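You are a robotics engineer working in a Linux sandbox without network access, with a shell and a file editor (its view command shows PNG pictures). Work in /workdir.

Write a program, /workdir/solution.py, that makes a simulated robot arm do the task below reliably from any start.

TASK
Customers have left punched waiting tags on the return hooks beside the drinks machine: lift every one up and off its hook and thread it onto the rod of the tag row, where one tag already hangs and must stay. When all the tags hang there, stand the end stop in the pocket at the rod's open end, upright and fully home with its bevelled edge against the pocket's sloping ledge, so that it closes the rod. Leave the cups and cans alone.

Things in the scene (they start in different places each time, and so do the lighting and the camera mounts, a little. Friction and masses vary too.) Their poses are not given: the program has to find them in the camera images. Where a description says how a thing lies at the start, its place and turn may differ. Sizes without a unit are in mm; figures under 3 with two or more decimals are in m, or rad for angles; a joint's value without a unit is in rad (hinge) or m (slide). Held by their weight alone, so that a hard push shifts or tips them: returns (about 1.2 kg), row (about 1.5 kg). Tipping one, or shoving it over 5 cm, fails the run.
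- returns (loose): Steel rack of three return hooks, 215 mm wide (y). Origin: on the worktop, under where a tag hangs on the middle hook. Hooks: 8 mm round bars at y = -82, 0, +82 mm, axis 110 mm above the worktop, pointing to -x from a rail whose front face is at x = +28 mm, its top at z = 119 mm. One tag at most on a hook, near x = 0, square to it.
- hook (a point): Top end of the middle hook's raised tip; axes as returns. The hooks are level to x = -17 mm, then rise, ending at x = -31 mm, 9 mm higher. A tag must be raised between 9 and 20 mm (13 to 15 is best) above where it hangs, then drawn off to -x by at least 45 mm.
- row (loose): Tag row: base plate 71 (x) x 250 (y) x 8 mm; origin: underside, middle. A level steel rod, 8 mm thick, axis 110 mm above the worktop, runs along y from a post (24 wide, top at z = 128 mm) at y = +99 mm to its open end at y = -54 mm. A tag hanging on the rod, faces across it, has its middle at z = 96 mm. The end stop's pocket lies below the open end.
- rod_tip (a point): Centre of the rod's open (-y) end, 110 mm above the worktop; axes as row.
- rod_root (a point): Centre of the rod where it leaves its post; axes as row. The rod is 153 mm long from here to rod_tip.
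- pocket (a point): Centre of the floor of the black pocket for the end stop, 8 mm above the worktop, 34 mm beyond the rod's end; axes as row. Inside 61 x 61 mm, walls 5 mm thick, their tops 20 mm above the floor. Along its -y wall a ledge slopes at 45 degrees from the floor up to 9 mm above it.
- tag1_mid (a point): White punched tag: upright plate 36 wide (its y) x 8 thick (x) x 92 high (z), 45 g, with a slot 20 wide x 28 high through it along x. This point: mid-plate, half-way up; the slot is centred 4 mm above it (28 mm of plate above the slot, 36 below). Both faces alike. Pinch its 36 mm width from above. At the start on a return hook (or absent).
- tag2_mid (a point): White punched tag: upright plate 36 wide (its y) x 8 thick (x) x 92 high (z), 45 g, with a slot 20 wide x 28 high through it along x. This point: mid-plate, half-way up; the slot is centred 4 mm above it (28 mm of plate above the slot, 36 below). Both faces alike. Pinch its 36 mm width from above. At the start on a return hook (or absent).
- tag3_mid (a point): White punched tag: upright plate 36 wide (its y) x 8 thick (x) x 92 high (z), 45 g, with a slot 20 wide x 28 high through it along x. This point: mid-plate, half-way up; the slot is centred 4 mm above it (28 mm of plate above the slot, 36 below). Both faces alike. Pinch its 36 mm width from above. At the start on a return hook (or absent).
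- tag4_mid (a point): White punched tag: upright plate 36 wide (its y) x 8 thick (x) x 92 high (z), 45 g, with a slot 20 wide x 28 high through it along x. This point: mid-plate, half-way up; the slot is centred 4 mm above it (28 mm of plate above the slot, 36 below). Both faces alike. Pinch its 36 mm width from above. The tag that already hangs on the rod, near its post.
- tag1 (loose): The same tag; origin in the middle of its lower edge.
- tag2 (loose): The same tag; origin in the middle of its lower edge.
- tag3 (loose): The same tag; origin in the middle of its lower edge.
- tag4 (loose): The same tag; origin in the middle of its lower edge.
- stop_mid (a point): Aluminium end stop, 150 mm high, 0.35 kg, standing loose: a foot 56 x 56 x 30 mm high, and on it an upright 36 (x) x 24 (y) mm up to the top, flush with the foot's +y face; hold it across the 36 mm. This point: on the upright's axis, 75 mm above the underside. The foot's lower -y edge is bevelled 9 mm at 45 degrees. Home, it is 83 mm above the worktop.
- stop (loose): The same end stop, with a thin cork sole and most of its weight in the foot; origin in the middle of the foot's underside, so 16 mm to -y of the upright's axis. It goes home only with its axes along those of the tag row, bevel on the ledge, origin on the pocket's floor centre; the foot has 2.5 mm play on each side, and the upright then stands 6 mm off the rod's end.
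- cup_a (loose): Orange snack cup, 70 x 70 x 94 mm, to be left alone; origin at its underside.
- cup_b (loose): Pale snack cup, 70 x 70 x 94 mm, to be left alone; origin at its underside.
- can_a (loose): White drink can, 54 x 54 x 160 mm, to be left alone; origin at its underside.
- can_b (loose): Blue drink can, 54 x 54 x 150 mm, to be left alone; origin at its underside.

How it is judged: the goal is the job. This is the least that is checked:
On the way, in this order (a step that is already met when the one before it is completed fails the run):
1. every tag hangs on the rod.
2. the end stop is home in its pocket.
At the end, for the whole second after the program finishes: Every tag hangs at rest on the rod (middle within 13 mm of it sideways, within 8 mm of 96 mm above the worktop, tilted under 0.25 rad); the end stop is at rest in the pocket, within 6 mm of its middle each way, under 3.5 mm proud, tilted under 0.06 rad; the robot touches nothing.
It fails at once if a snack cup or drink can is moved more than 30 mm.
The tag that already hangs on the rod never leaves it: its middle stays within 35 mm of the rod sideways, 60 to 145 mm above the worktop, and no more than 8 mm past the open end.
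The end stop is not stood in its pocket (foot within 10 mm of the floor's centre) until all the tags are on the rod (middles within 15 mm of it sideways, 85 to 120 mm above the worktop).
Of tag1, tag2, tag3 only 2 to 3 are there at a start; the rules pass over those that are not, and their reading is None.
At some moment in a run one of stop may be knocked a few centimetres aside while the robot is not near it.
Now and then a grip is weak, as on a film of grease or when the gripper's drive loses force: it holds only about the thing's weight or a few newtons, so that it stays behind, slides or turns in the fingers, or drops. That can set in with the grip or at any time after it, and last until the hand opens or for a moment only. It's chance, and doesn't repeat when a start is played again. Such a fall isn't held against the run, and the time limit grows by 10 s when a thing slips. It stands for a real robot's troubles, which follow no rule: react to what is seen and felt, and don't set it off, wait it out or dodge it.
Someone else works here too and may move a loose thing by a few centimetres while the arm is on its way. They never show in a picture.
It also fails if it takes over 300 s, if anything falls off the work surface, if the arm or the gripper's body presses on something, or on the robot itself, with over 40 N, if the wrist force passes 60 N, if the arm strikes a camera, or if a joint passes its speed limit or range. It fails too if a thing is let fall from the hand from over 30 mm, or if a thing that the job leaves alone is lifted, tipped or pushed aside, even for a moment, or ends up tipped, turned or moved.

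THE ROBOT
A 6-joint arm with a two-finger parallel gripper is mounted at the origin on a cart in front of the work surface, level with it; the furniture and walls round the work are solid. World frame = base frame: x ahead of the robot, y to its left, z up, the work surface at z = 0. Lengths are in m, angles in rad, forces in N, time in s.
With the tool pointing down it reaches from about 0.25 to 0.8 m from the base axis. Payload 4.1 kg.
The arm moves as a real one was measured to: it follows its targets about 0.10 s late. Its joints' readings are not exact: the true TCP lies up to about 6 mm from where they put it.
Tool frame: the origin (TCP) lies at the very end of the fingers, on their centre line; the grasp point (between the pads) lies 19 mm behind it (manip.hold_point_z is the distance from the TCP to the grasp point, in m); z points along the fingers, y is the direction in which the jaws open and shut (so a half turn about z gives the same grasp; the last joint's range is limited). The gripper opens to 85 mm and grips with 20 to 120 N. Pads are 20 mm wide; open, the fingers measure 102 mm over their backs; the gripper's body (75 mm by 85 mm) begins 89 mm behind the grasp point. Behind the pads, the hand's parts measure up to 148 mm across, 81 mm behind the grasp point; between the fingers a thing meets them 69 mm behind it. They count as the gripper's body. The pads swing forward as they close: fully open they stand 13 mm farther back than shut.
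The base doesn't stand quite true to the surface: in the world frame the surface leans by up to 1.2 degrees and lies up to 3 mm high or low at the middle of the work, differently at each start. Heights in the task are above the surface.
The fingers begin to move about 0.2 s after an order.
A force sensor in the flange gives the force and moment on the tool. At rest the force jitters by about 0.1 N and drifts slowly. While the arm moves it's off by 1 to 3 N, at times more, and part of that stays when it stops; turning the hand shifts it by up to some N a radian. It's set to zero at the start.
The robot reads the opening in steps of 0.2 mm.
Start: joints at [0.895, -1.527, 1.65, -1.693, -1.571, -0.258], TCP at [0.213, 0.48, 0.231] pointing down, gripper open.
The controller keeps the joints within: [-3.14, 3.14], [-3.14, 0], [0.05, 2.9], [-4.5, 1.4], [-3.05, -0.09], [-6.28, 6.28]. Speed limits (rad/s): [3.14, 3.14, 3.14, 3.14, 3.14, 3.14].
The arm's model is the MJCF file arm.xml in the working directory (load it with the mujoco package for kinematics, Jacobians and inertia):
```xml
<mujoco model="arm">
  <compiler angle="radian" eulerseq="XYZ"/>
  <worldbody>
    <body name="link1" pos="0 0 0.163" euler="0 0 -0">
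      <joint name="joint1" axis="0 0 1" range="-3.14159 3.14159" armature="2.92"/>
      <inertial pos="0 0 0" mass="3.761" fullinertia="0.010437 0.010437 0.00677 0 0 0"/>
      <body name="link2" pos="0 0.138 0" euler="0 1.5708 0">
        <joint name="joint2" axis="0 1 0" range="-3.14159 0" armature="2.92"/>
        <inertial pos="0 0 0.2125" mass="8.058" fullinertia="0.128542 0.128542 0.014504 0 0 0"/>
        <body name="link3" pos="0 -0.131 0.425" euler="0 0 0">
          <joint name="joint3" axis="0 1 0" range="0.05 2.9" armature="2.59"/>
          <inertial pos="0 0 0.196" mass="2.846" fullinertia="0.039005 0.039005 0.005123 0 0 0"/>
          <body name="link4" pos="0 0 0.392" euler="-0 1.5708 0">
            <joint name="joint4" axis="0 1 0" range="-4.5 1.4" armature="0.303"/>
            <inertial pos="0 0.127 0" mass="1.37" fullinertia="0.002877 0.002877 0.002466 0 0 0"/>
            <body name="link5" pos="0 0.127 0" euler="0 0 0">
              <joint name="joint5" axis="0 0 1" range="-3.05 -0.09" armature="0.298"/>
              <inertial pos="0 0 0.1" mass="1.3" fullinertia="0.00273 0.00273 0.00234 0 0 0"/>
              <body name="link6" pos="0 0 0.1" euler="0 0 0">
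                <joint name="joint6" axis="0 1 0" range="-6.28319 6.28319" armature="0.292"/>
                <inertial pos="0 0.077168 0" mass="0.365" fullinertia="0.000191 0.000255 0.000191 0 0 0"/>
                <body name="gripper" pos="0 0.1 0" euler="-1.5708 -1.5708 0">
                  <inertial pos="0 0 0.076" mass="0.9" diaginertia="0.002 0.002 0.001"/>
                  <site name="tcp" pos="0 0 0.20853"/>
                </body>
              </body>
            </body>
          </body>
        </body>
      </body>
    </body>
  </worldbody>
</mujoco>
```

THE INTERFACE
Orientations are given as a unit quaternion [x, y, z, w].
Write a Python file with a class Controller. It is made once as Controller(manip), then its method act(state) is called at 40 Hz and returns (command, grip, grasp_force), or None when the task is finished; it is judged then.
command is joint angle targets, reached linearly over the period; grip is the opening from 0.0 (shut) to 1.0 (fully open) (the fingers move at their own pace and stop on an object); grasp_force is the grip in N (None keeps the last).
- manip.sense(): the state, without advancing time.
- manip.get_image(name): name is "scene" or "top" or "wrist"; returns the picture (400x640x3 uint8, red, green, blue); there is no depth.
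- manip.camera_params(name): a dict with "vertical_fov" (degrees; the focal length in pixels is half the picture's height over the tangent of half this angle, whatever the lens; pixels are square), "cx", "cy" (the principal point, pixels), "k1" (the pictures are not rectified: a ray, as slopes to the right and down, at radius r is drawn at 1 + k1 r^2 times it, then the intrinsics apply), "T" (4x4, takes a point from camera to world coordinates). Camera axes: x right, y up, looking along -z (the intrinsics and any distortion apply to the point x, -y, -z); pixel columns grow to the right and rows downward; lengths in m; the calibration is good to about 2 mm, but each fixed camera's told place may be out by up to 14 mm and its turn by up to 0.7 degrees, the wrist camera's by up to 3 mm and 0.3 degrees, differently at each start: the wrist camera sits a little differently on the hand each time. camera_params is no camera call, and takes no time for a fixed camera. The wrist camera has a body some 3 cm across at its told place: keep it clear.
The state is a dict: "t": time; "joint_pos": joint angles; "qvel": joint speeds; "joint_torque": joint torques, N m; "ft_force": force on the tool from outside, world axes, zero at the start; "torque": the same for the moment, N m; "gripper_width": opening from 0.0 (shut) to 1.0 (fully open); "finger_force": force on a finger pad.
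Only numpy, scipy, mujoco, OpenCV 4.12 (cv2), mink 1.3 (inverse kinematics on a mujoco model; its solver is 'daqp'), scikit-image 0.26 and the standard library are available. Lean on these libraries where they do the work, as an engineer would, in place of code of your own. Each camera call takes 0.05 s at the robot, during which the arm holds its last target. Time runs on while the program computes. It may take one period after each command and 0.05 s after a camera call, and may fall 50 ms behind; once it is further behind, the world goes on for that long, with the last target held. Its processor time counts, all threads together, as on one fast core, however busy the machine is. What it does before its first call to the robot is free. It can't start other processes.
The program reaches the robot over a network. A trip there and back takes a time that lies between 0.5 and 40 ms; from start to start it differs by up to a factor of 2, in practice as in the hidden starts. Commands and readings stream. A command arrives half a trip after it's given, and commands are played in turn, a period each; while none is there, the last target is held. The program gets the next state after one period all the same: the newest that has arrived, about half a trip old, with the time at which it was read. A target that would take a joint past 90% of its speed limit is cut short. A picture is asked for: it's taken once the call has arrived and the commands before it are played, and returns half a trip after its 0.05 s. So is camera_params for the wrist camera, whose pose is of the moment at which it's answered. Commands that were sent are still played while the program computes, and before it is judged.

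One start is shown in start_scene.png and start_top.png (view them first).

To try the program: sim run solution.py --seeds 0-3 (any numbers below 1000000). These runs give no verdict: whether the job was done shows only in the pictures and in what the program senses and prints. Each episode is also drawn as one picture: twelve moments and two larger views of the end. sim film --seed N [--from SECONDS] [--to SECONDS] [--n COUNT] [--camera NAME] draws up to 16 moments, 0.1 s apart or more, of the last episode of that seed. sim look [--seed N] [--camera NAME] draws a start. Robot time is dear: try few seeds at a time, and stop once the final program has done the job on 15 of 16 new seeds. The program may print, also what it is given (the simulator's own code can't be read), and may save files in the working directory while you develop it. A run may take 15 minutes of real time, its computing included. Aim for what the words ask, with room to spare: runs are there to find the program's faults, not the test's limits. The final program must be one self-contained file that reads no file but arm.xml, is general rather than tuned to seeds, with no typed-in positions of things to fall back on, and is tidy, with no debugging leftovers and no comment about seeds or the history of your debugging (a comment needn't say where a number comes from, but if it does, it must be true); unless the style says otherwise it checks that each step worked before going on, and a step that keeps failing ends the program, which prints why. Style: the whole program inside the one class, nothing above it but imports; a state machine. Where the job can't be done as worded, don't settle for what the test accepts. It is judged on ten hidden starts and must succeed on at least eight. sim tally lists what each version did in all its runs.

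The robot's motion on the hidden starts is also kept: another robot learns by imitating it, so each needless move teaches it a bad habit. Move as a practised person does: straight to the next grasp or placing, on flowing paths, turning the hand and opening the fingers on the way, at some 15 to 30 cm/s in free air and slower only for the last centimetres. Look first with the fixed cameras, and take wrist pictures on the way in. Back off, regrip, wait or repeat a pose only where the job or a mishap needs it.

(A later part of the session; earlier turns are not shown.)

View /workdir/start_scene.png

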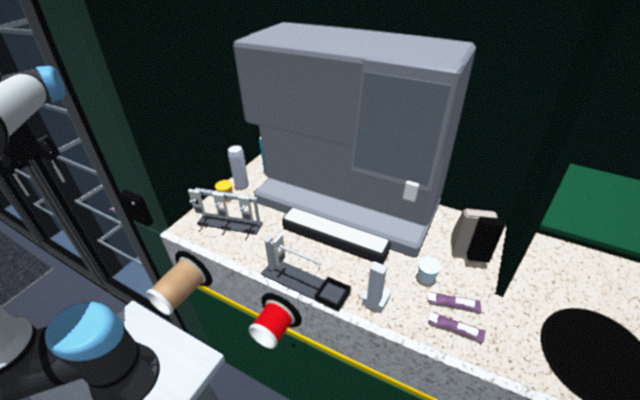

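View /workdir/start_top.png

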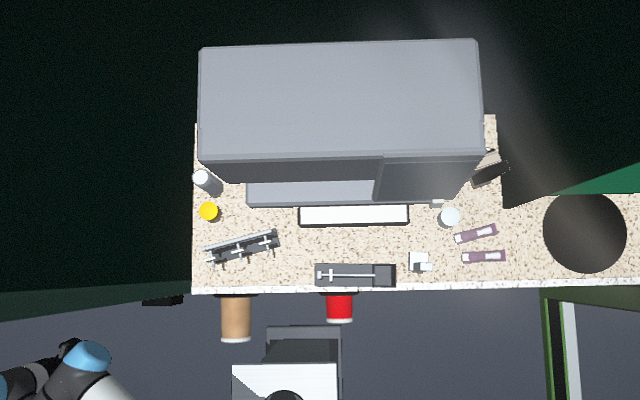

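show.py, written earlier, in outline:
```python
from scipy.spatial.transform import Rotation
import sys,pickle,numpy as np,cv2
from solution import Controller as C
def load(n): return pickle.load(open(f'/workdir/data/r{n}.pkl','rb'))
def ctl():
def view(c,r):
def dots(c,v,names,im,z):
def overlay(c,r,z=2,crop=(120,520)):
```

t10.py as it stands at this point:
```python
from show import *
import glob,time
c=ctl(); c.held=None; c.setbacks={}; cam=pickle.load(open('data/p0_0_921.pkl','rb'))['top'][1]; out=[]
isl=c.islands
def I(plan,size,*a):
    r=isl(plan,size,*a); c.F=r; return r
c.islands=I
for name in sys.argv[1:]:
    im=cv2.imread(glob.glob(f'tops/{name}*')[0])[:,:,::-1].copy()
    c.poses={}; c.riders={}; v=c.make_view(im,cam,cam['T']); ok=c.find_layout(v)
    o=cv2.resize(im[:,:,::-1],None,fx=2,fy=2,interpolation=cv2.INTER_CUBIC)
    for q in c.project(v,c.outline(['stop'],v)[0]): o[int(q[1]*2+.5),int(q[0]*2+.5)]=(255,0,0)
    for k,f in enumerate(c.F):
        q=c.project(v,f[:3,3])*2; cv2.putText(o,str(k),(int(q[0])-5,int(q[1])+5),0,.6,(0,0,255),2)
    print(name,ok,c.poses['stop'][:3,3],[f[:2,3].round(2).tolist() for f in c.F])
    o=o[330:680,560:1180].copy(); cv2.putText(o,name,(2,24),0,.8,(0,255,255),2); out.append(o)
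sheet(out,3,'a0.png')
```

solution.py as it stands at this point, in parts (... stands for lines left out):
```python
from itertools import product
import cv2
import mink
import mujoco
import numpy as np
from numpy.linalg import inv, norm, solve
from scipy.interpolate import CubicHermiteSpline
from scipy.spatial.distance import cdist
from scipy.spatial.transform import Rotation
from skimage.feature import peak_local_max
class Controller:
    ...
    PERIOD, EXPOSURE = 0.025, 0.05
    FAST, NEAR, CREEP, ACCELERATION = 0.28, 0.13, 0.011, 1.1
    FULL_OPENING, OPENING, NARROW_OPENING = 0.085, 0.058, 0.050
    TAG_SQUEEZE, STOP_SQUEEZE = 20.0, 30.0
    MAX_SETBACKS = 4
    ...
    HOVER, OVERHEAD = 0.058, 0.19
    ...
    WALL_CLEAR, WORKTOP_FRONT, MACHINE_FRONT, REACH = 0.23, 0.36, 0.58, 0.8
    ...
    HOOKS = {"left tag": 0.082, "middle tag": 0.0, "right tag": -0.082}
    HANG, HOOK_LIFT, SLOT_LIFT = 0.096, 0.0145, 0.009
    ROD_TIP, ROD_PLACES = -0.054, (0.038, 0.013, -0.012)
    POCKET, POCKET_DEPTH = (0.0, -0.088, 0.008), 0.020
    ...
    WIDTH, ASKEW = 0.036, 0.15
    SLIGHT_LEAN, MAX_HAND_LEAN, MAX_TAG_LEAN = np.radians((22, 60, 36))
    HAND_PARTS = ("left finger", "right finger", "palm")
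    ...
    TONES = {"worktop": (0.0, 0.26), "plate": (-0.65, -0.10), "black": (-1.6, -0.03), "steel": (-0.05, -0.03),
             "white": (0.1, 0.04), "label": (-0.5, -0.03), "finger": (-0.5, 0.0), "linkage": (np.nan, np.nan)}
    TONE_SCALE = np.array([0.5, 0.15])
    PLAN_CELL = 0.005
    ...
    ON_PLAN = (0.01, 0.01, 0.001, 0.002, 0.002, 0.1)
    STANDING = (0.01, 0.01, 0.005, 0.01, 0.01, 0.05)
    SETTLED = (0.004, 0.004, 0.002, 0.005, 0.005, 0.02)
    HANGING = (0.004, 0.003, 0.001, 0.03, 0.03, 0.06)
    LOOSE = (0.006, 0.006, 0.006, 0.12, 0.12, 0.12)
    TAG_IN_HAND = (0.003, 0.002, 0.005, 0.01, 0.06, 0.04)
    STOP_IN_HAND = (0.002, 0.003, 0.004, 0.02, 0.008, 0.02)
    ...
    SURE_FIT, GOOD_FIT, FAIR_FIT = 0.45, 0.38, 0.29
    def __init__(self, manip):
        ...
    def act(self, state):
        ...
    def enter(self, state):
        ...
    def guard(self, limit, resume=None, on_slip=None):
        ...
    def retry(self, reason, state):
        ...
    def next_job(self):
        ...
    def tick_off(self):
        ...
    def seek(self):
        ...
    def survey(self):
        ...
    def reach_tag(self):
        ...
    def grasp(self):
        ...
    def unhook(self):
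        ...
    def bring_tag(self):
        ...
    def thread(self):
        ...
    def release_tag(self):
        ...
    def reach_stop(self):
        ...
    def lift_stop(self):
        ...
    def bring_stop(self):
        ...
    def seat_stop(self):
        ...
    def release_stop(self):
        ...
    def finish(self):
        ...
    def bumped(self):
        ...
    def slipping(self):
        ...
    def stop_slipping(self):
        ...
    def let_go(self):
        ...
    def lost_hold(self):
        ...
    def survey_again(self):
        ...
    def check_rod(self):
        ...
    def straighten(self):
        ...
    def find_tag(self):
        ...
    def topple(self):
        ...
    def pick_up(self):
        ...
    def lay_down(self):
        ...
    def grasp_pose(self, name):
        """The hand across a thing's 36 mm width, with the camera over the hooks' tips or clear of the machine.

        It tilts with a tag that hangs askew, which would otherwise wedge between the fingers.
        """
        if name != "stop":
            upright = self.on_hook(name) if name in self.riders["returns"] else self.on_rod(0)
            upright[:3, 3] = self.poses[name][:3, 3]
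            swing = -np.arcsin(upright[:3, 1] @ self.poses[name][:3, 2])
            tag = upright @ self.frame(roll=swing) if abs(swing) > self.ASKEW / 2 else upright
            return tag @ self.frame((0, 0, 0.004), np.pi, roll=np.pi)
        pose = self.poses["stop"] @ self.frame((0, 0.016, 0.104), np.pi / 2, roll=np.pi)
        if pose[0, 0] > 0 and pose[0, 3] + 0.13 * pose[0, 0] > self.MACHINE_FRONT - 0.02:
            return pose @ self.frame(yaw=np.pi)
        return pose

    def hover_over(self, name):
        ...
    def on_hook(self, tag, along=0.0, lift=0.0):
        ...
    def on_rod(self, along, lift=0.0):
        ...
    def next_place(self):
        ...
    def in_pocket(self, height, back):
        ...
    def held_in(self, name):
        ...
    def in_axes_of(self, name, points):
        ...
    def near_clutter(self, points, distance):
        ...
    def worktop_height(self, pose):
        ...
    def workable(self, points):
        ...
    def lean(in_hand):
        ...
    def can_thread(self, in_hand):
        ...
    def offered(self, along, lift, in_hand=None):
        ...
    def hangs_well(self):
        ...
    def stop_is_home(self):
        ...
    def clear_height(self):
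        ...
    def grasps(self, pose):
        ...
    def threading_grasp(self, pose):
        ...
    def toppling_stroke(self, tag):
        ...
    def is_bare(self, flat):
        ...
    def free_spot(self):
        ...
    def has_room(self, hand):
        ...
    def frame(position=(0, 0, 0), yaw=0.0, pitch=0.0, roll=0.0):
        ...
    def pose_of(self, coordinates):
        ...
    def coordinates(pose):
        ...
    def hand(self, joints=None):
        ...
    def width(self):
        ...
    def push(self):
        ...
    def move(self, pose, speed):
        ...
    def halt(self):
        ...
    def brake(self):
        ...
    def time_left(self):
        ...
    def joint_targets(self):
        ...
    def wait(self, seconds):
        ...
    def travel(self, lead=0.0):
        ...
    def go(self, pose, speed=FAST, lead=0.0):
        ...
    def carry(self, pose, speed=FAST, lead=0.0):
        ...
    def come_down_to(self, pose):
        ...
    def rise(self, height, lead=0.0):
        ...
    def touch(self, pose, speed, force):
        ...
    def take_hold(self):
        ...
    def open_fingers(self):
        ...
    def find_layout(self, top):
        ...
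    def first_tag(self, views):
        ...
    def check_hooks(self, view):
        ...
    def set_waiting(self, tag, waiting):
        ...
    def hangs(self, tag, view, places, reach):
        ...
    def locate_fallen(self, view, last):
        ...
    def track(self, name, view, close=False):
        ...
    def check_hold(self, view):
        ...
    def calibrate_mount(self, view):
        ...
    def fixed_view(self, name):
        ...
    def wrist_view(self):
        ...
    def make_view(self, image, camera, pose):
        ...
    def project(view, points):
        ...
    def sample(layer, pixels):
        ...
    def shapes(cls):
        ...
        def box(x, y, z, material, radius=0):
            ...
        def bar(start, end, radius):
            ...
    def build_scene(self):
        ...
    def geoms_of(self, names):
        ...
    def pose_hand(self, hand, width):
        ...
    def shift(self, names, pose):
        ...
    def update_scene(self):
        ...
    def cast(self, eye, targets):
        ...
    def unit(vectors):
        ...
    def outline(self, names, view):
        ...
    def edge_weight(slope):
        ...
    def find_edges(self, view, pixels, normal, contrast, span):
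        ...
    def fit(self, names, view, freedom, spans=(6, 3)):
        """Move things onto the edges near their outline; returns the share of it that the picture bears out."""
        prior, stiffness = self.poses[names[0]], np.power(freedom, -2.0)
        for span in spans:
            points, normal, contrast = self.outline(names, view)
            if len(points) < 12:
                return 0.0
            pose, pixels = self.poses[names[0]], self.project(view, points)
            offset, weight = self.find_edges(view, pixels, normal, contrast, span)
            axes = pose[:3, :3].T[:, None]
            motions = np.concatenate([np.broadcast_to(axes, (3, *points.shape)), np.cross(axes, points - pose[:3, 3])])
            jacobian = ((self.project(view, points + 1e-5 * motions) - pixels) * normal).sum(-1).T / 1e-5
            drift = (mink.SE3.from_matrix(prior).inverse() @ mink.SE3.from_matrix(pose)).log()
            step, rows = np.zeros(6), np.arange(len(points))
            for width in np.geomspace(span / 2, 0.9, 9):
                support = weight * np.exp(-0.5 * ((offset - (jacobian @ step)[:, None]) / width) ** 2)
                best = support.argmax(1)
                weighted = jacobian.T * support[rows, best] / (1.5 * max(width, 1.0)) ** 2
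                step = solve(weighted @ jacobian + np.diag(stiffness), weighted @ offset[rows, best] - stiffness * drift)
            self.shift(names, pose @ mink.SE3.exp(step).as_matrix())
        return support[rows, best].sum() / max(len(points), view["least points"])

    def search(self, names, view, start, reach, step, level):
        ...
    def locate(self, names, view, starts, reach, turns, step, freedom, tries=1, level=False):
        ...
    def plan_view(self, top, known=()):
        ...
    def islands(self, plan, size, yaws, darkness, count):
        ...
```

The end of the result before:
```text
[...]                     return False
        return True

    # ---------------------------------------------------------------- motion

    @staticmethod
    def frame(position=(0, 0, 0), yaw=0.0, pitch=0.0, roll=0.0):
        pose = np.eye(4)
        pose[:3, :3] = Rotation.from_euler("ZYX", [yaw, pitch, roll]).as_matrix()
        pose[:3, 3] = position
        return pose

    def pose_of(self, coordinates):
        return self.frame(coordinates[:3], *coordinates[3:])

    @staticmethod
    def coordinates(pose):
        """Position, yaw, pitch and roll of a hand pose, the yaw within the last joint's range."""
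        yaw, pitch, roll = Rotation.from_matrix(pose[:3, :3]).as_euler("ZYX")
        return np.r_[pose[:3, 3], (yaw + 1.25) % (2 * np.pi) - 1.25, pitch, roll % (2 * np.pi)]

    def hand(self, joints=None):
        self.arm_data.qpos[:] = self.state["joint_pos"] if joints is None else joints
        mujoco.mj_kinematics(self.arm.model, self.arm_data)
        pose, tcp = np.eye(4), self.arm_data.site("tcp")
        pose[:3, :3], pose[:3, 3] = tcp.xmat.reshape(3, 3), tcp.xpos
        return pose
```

```bash
cd /workdir && python3 - <<'E'
s=open('solution.py').read()
def rep(a,b,n=1):
    global s
    assert s.count(a)==n,(a,s.count(a))
    s=s.replace(a,b)
rep('''                step = solve(weighted @ jacobian + np.diag(stiffness), weighted @ offset[rows, best] - stiffness * drift)
''','''                pull = weighted @ offset[rows, best] - stiffness * drift
                step = solve(weighted @ jacobian + np.diag(stiffness), pull)
''')
rep('''0.015),
                                  here[1]''','''0.015),
                        here[1]''')
rep('''        if pose[0, 0] > 0 and pose[0, 3] + 0.13 * pose[0, 0] > self.MACHINE_FRONT - 0.02:
            return pose @ self.frame(yaw=np.pi)
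        return pose
''','''        sweeps_past = self.coordinates(pose)[3] < 0
        too_near = pose[0, 0] > 0 and pose[0, 3] + 0.13 * pose[0, 0] > self.MACHINE_FRONT - 0.02
        return pose @ self.frame(yaw=np.pi) if sweeps_past or too_near else pose
''')
open('solution.py','w').write(s)
E
for f in data/r*.pkl; do n=${f:6:4}; python3 show.py $n 2>/dev/null | grep "stop score .* hand" | tail -1 | cut -c1-90; done
cat > t22.py <<'E'
from show import *
import glob
c=ctl(); c.held=None; c.setbacks={}; c.ruled_out=None; cam=pickle.load(open('data/p0_0_921.pkl','rb'))['top'][1]
for f in sorted(glob.glob('tops/*')):
    c.poses={}; c.riders={}; v=c.make_view(cv2.imread(f)[:,:,::-1].copy(),cam,cam['T']); c.find_layout(v); G=c.grasp_pose('stop'); S=c.poses['stop']
    flip=G[:3,0]@S[:3,1]<0
    if flip or S[0,3]>.5 or c.poses['row'][0,3]>.5 or c.poses['returns'][0,3]>.51 or c.poses['returns'][1,3]>.135: print(f[5:8],'flip' if flip else '    ','stop',S[:2,3].round(2),'yaw %.2f'%c.coordinates(G)[3],'row',c.poses['row'][:2,3].round(2),'rack',c.poses['returns'][:2,3].round(2))
E
python3 t22.py
```

```text
56.57    v40 stop score 0.61 hand [ -15.6   -0.4 -115.7] [-89.9  -0.3   0.6] 4 ms
32.60    v20 stop score 0.72 hand [ -15.2    1.1 -103.4] [-90.1   0.5   0.6] 4 ms
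27.26    v15 stop score 0.66 hand [-1.570e+01 -1.000e-01 -1.035e+02] [-90.3  -0.    0.5] 4
31.41    v20 stop score 0.62 hand [ -15.4    0.3 -102. ] [-90.5  -0.    0.3] 8 ms
36.98    v22 stop score 0.50 hand [ -16.1   -0.  -103.3] [-90.   -0.    0.4] 4 ms
25.85    v17 stop score 0.53 hand [  16.1    0.6 -103.7] [89.9 -0.2 -0.4] 4 ms
26.22    v16 stop score 0.58 hand [ -15.4    0.  -103. ] [-90.2  -0.1   0.3] 4 ms
26.68    v17 stop score 0.69 hand [ -15.7    0.2 -103.2] [-90.1   0.1   0.3] 4 ms
27.71    v19 stop score 0.56 hand [ -15.1   -0.2 -102.7] [-90.  -0.   0.] 4 ms
21.83    v16 stop score 0.65 hand [-15.3 0.0 -104.3] [-90.1 -0.0 0.6] 24 ms
25.70    v16 stop score 0.60 hand [-15.9 -0.1 -101.9] [-89.8 -0.0 -0.1] 20 ms
33.53    v21 stop score 0.67 hand [-15.5 0.4 -102.5] [-90.6 0.1 0.0] 24 ms
22.57    v15 stop score 0.59 hand [-15.1 0.3 -102.1] [-90.1 0.1 0.7] 20 ms
22.68    v15 stop score 0.48 hand [15.3 -0.3 -103.8] [89.7 0.2 0.4] 20 ms
22.35    v15 stop score 0.59 hand [-14.9 0.4 -105.6] [-90.2 0.3 0.9] 20 ms
62.87    v27 stop score 0.66 hand [-15.5 0.2 -101.6] [-90.0 -0.0 0.2] 16 ms
42.49    v24 stop score 0.62 hand [-18.1 -0.1 -99.3] [-89.4 -0.1 0.6] 24 ms
44.08    v27 stop score 0.63 hand [-16.2 -0.4 -102.3] [-90.2 0.7 0.2] 16 ms
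40.75    v28 stop score 0.67 hand [-16.5 -0.8 -104.1] [-87.3 0.1 0.4] 24 ms
30.48    v23 stop score 0.71 hand [-12.8 1.4 -142.1] [-89.6 0.4 0.2] 24 ms
35.51    v25 stop score 0.68 hand [-16.9 1.1 -136.3] [-90.1 0.2 0.7] 24 ms
102      stop [ 0.4  -0.43] yaw 3.75 row [ 0.41 -0.23] rack [0.48 0.14]
104 flip stop [ 0.45 -0.41] yaw 2.74 row [ 0.41 -0.18] rack [0.48 0.09]
108      stop [ 0.4  -0.31] yaw 1.05 row [ 0.42 -0.11] rack [0.44 0.14]
111      stop [ 0.45 -0.47] yaw 1.15 row [ 0.46 -0.19] rack [0.4  0.14]
115 flip stop [ 0.45 -0.42] yaw 2.68 row [ 0.42 -0.18] rack [0.45 0.08]
116      stop [ 0.4  -0.44] yaw 0.23 row [ 0.4  -0.16] rack [0.46 0.14]
119 flip stop [ 0.39 -0.35] yaw 3.04 row [ 0.47 -0.16] rack [0.43 0.15]
120      stop [ 0.44 -0.45] yaw 1.14 row [ 0.44 -0.1 ] rack [0.46 0.18]
126 flip stop [ 0.41 -0.42] yaw 3.03 row [0.43 0.06] rack [ 0.4  -0.22]
130 flip stop [ 0.46 -0.33] yaw 3.22 row [0.48 0.17] rack [ 0.46 -0.12]
131      stop [ 0.43 -0.42] yaw 2.94 row [ 0.42 -0.14] rack [0.52 0.12]
135 flip stop [ 0.47 -0.42] yaw 1.90 row [ 0.47 -0.23] rack [0.48 0.14]
137 flip stop [ 0.41 -0.33] yaw 1.92 row [ 0.43 -0.13] rack [0.46 0.13]
138 flip stop [ 0.44 -0.41] yaw 3.59 row [ 0.45 -0.2 ] rack [0.41 0.11]
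139      stop [ 0.38 -0.36] yaw 2.49 row [ 0.46 -0.17] rack [0.41 0.16]
146      stop [ 0.47 -0.38] yaw 1.40 row [ 0.47 -0.14] rack [0.43 0.16]
149 flip stop [ 0.39 -0.4 ] yaw 3.04 row [ 0.44 -0.15] rack [0.43 0.16]
150 flip stop [ 0.46 -0.43] yaw 1.99 row [ 0.42 -0.23] rack [0.44 0.07]
152      stop [ 0.43 -0.34] yaw 3.48 row [0.51 0.14] rack [ 0.43 -0.12]
153      stop [ 0.44 -0.44] yaw 3.60 row [ 0.42 -0.19] rack [0.48 0.16]
154 flip stop [ 0.41 -0.44] yaw 2.53 row [ 0.4 -0.2] rack [0.48 0.06]
155      stop [ 0.49 -0.41] yaw 4.20 row [ 0.42 -0.09] rack [0.53 0.14]
157      stop [ 0.4  -0.41] yaw 1.35 row [0.51 0.15] rack [ 0.43 -0.23]
159 flip stop [ 0.43 -0.46] yaw 3.20 row [0.46 0.06] rack [ 0.41 -0.23]
163      stop [ 0.39 -0.37] yaw 3.33 row [ 0.4  -0.15] rack [0.45 0.15]
164      stop [ 0.41 -0.37] yaw 2.44 row [ 0.42 -0.15] rack [0.42 0.15]
165 flip stop [ 0.49 -0.45] yaw 1.90 row [0.51 0.15] rack [ 0.46 -0.12]
166 flip stop [ 0.5  -0.44] yaw 2.96 row [0.44 0.12] rack [ 0.48 -0.15]
169      stop [ 0.41 -0.46] yaw 0.63 row [ 0.41 -0.23] rack [0.48 0.18]
170      stop [ 0.5  -0.43] yaw 2.81 row [0.55 0.14] rack [ 0.45 -0.18]
173 flip stop [ 0.39 -0.44] yaw 2.42 row [0.45 0.12] rack [ 0.4  -0.25]
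177 flip stop [ 0.42 -0.32] yaw 1.89 row [0.42 0.09] rack [ 0.48 -0.16]
179 flip stop [ 0.51 -0.43] yaw 4.26 row [ 0.48 -0.19] rack [0.47 0.14]
180 flip stop [ 0.45 -0.39] yaw 1.98 row [0.53 0.12] rack [ 0.45 -0.22]
181      stop [ 0.36 -0.31] yaw 1.42 row [ 0.47 -0.23] rack [0.43 0.16]
184 flip stop [ 0.36 -0.42] yaw 2.97 row [ 0.43 -0.24] rack [0.41 0.07]
186 flip stop [ 0.47 -0.36] yaw 3.94 row [ 0.42 -0.08] rack [0.47 0.15]
193      stop [ 0.42 -0.42] yaw 3.31 row [0.51 0.14] rack [ 0.41 -0.13]
195      stop [ 0.4 -0.4] yaw 0.39 row [ 0.46 -0.1 ] rack [0.52 0.17]
197      stop [ 0.43 -0.34] yaw 2.20 row [ 0.44 -0.15] rack [0.42 0.14]
198      stop [ 0.45 -0.35] yaw 2.68 row [ 0.47 -0.15] rack [0.45 0.15]
199      stop [ 0.43 -0.43] yaw 3.05 row [ 0.42 -0.24] rack [0.53 0.14]
200 flip stop [ 0.45 -0.41] yaw 2.22 row [ 0.39 -0.17] rack [0.44 0.13]
201      stop [ 0.41 -0.38] yaw 0.81 row [ 0.38 -0.13] rack [0.43 0.17]
202      stop [ 0.4  -0.41] yaw 1.89 row [ 0.44 -0.2 ] rack [0.47 0.17]
204 flip stop [ 0.48 -0.45] yaw 3.06 row [ 0.42 -0.13] rack [0.47 0.14]
205      stop [ 0.5  -0.45] yaw 4.42 row [ 0.42 -0.28] rack [0.46 0.06]
206 flip stop [ 0.46 -0.41] yaw 3.29 row [ 0.47 -0.15] rack [0.44 0.15]
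207 flip stop [ 0.41 -0.35] yaw 2.25 row [ 0.43 -0.16] rack [0.45 0.1 ]
208 flip stop [ 0.45 -0.39] yaw 1.98 row [ 0.44 -0.17] rack [0.44 0.14]
211      stop [ 0.46 -0.39] yaw 2.36 row [ 0.4  -0.18] rack [0.4  0.16]
212 flip stop [ 0.5  -0.44] yaw 2.94 row [0.54 0.11] rack [ 0.43 -0.28]
217 flip stop [ 0.44 -0.36] yaw 3.48 row [ 0.43 -0.1 ] rack [0.5  0.17]
218      stop [ 0.42 -0.47] yaw 0.63 row [ 0.42 -0.28] rack [0.43 0.16]
219 flip stop [ 0.45 -0.43] yaw 2.47 row [0.42 0.07] rack [ 0.42 -0.19]
220 flip stop [ 0.46 -0.42] yaw 3.83 row [0.42 0.1 ] rack [ 0.46 -0.24]
221 flip stop [ 0.5  -0.42] yaw 2.20 row [ 0.43 -0.16] rack [0.4  0.17]
225      stop [ 0.42 -0.39] yaw 1.69 row [ 0.43 -0.14] rack [0.49 0.15]
227      stop [ 0.39 -0.45] yaw 1.25 row [ 0.44 -0.09] rack [0.48 0.19]
228      stop [ 0.41 -0.43] yaw 1.45 row [ 0.48 -0.18] rack [0.53 0.13]
229      stop [ 0.38 -0.45] yaw 1.47 row [ 0.42 -0.24] rack [0.46 0.16]
```

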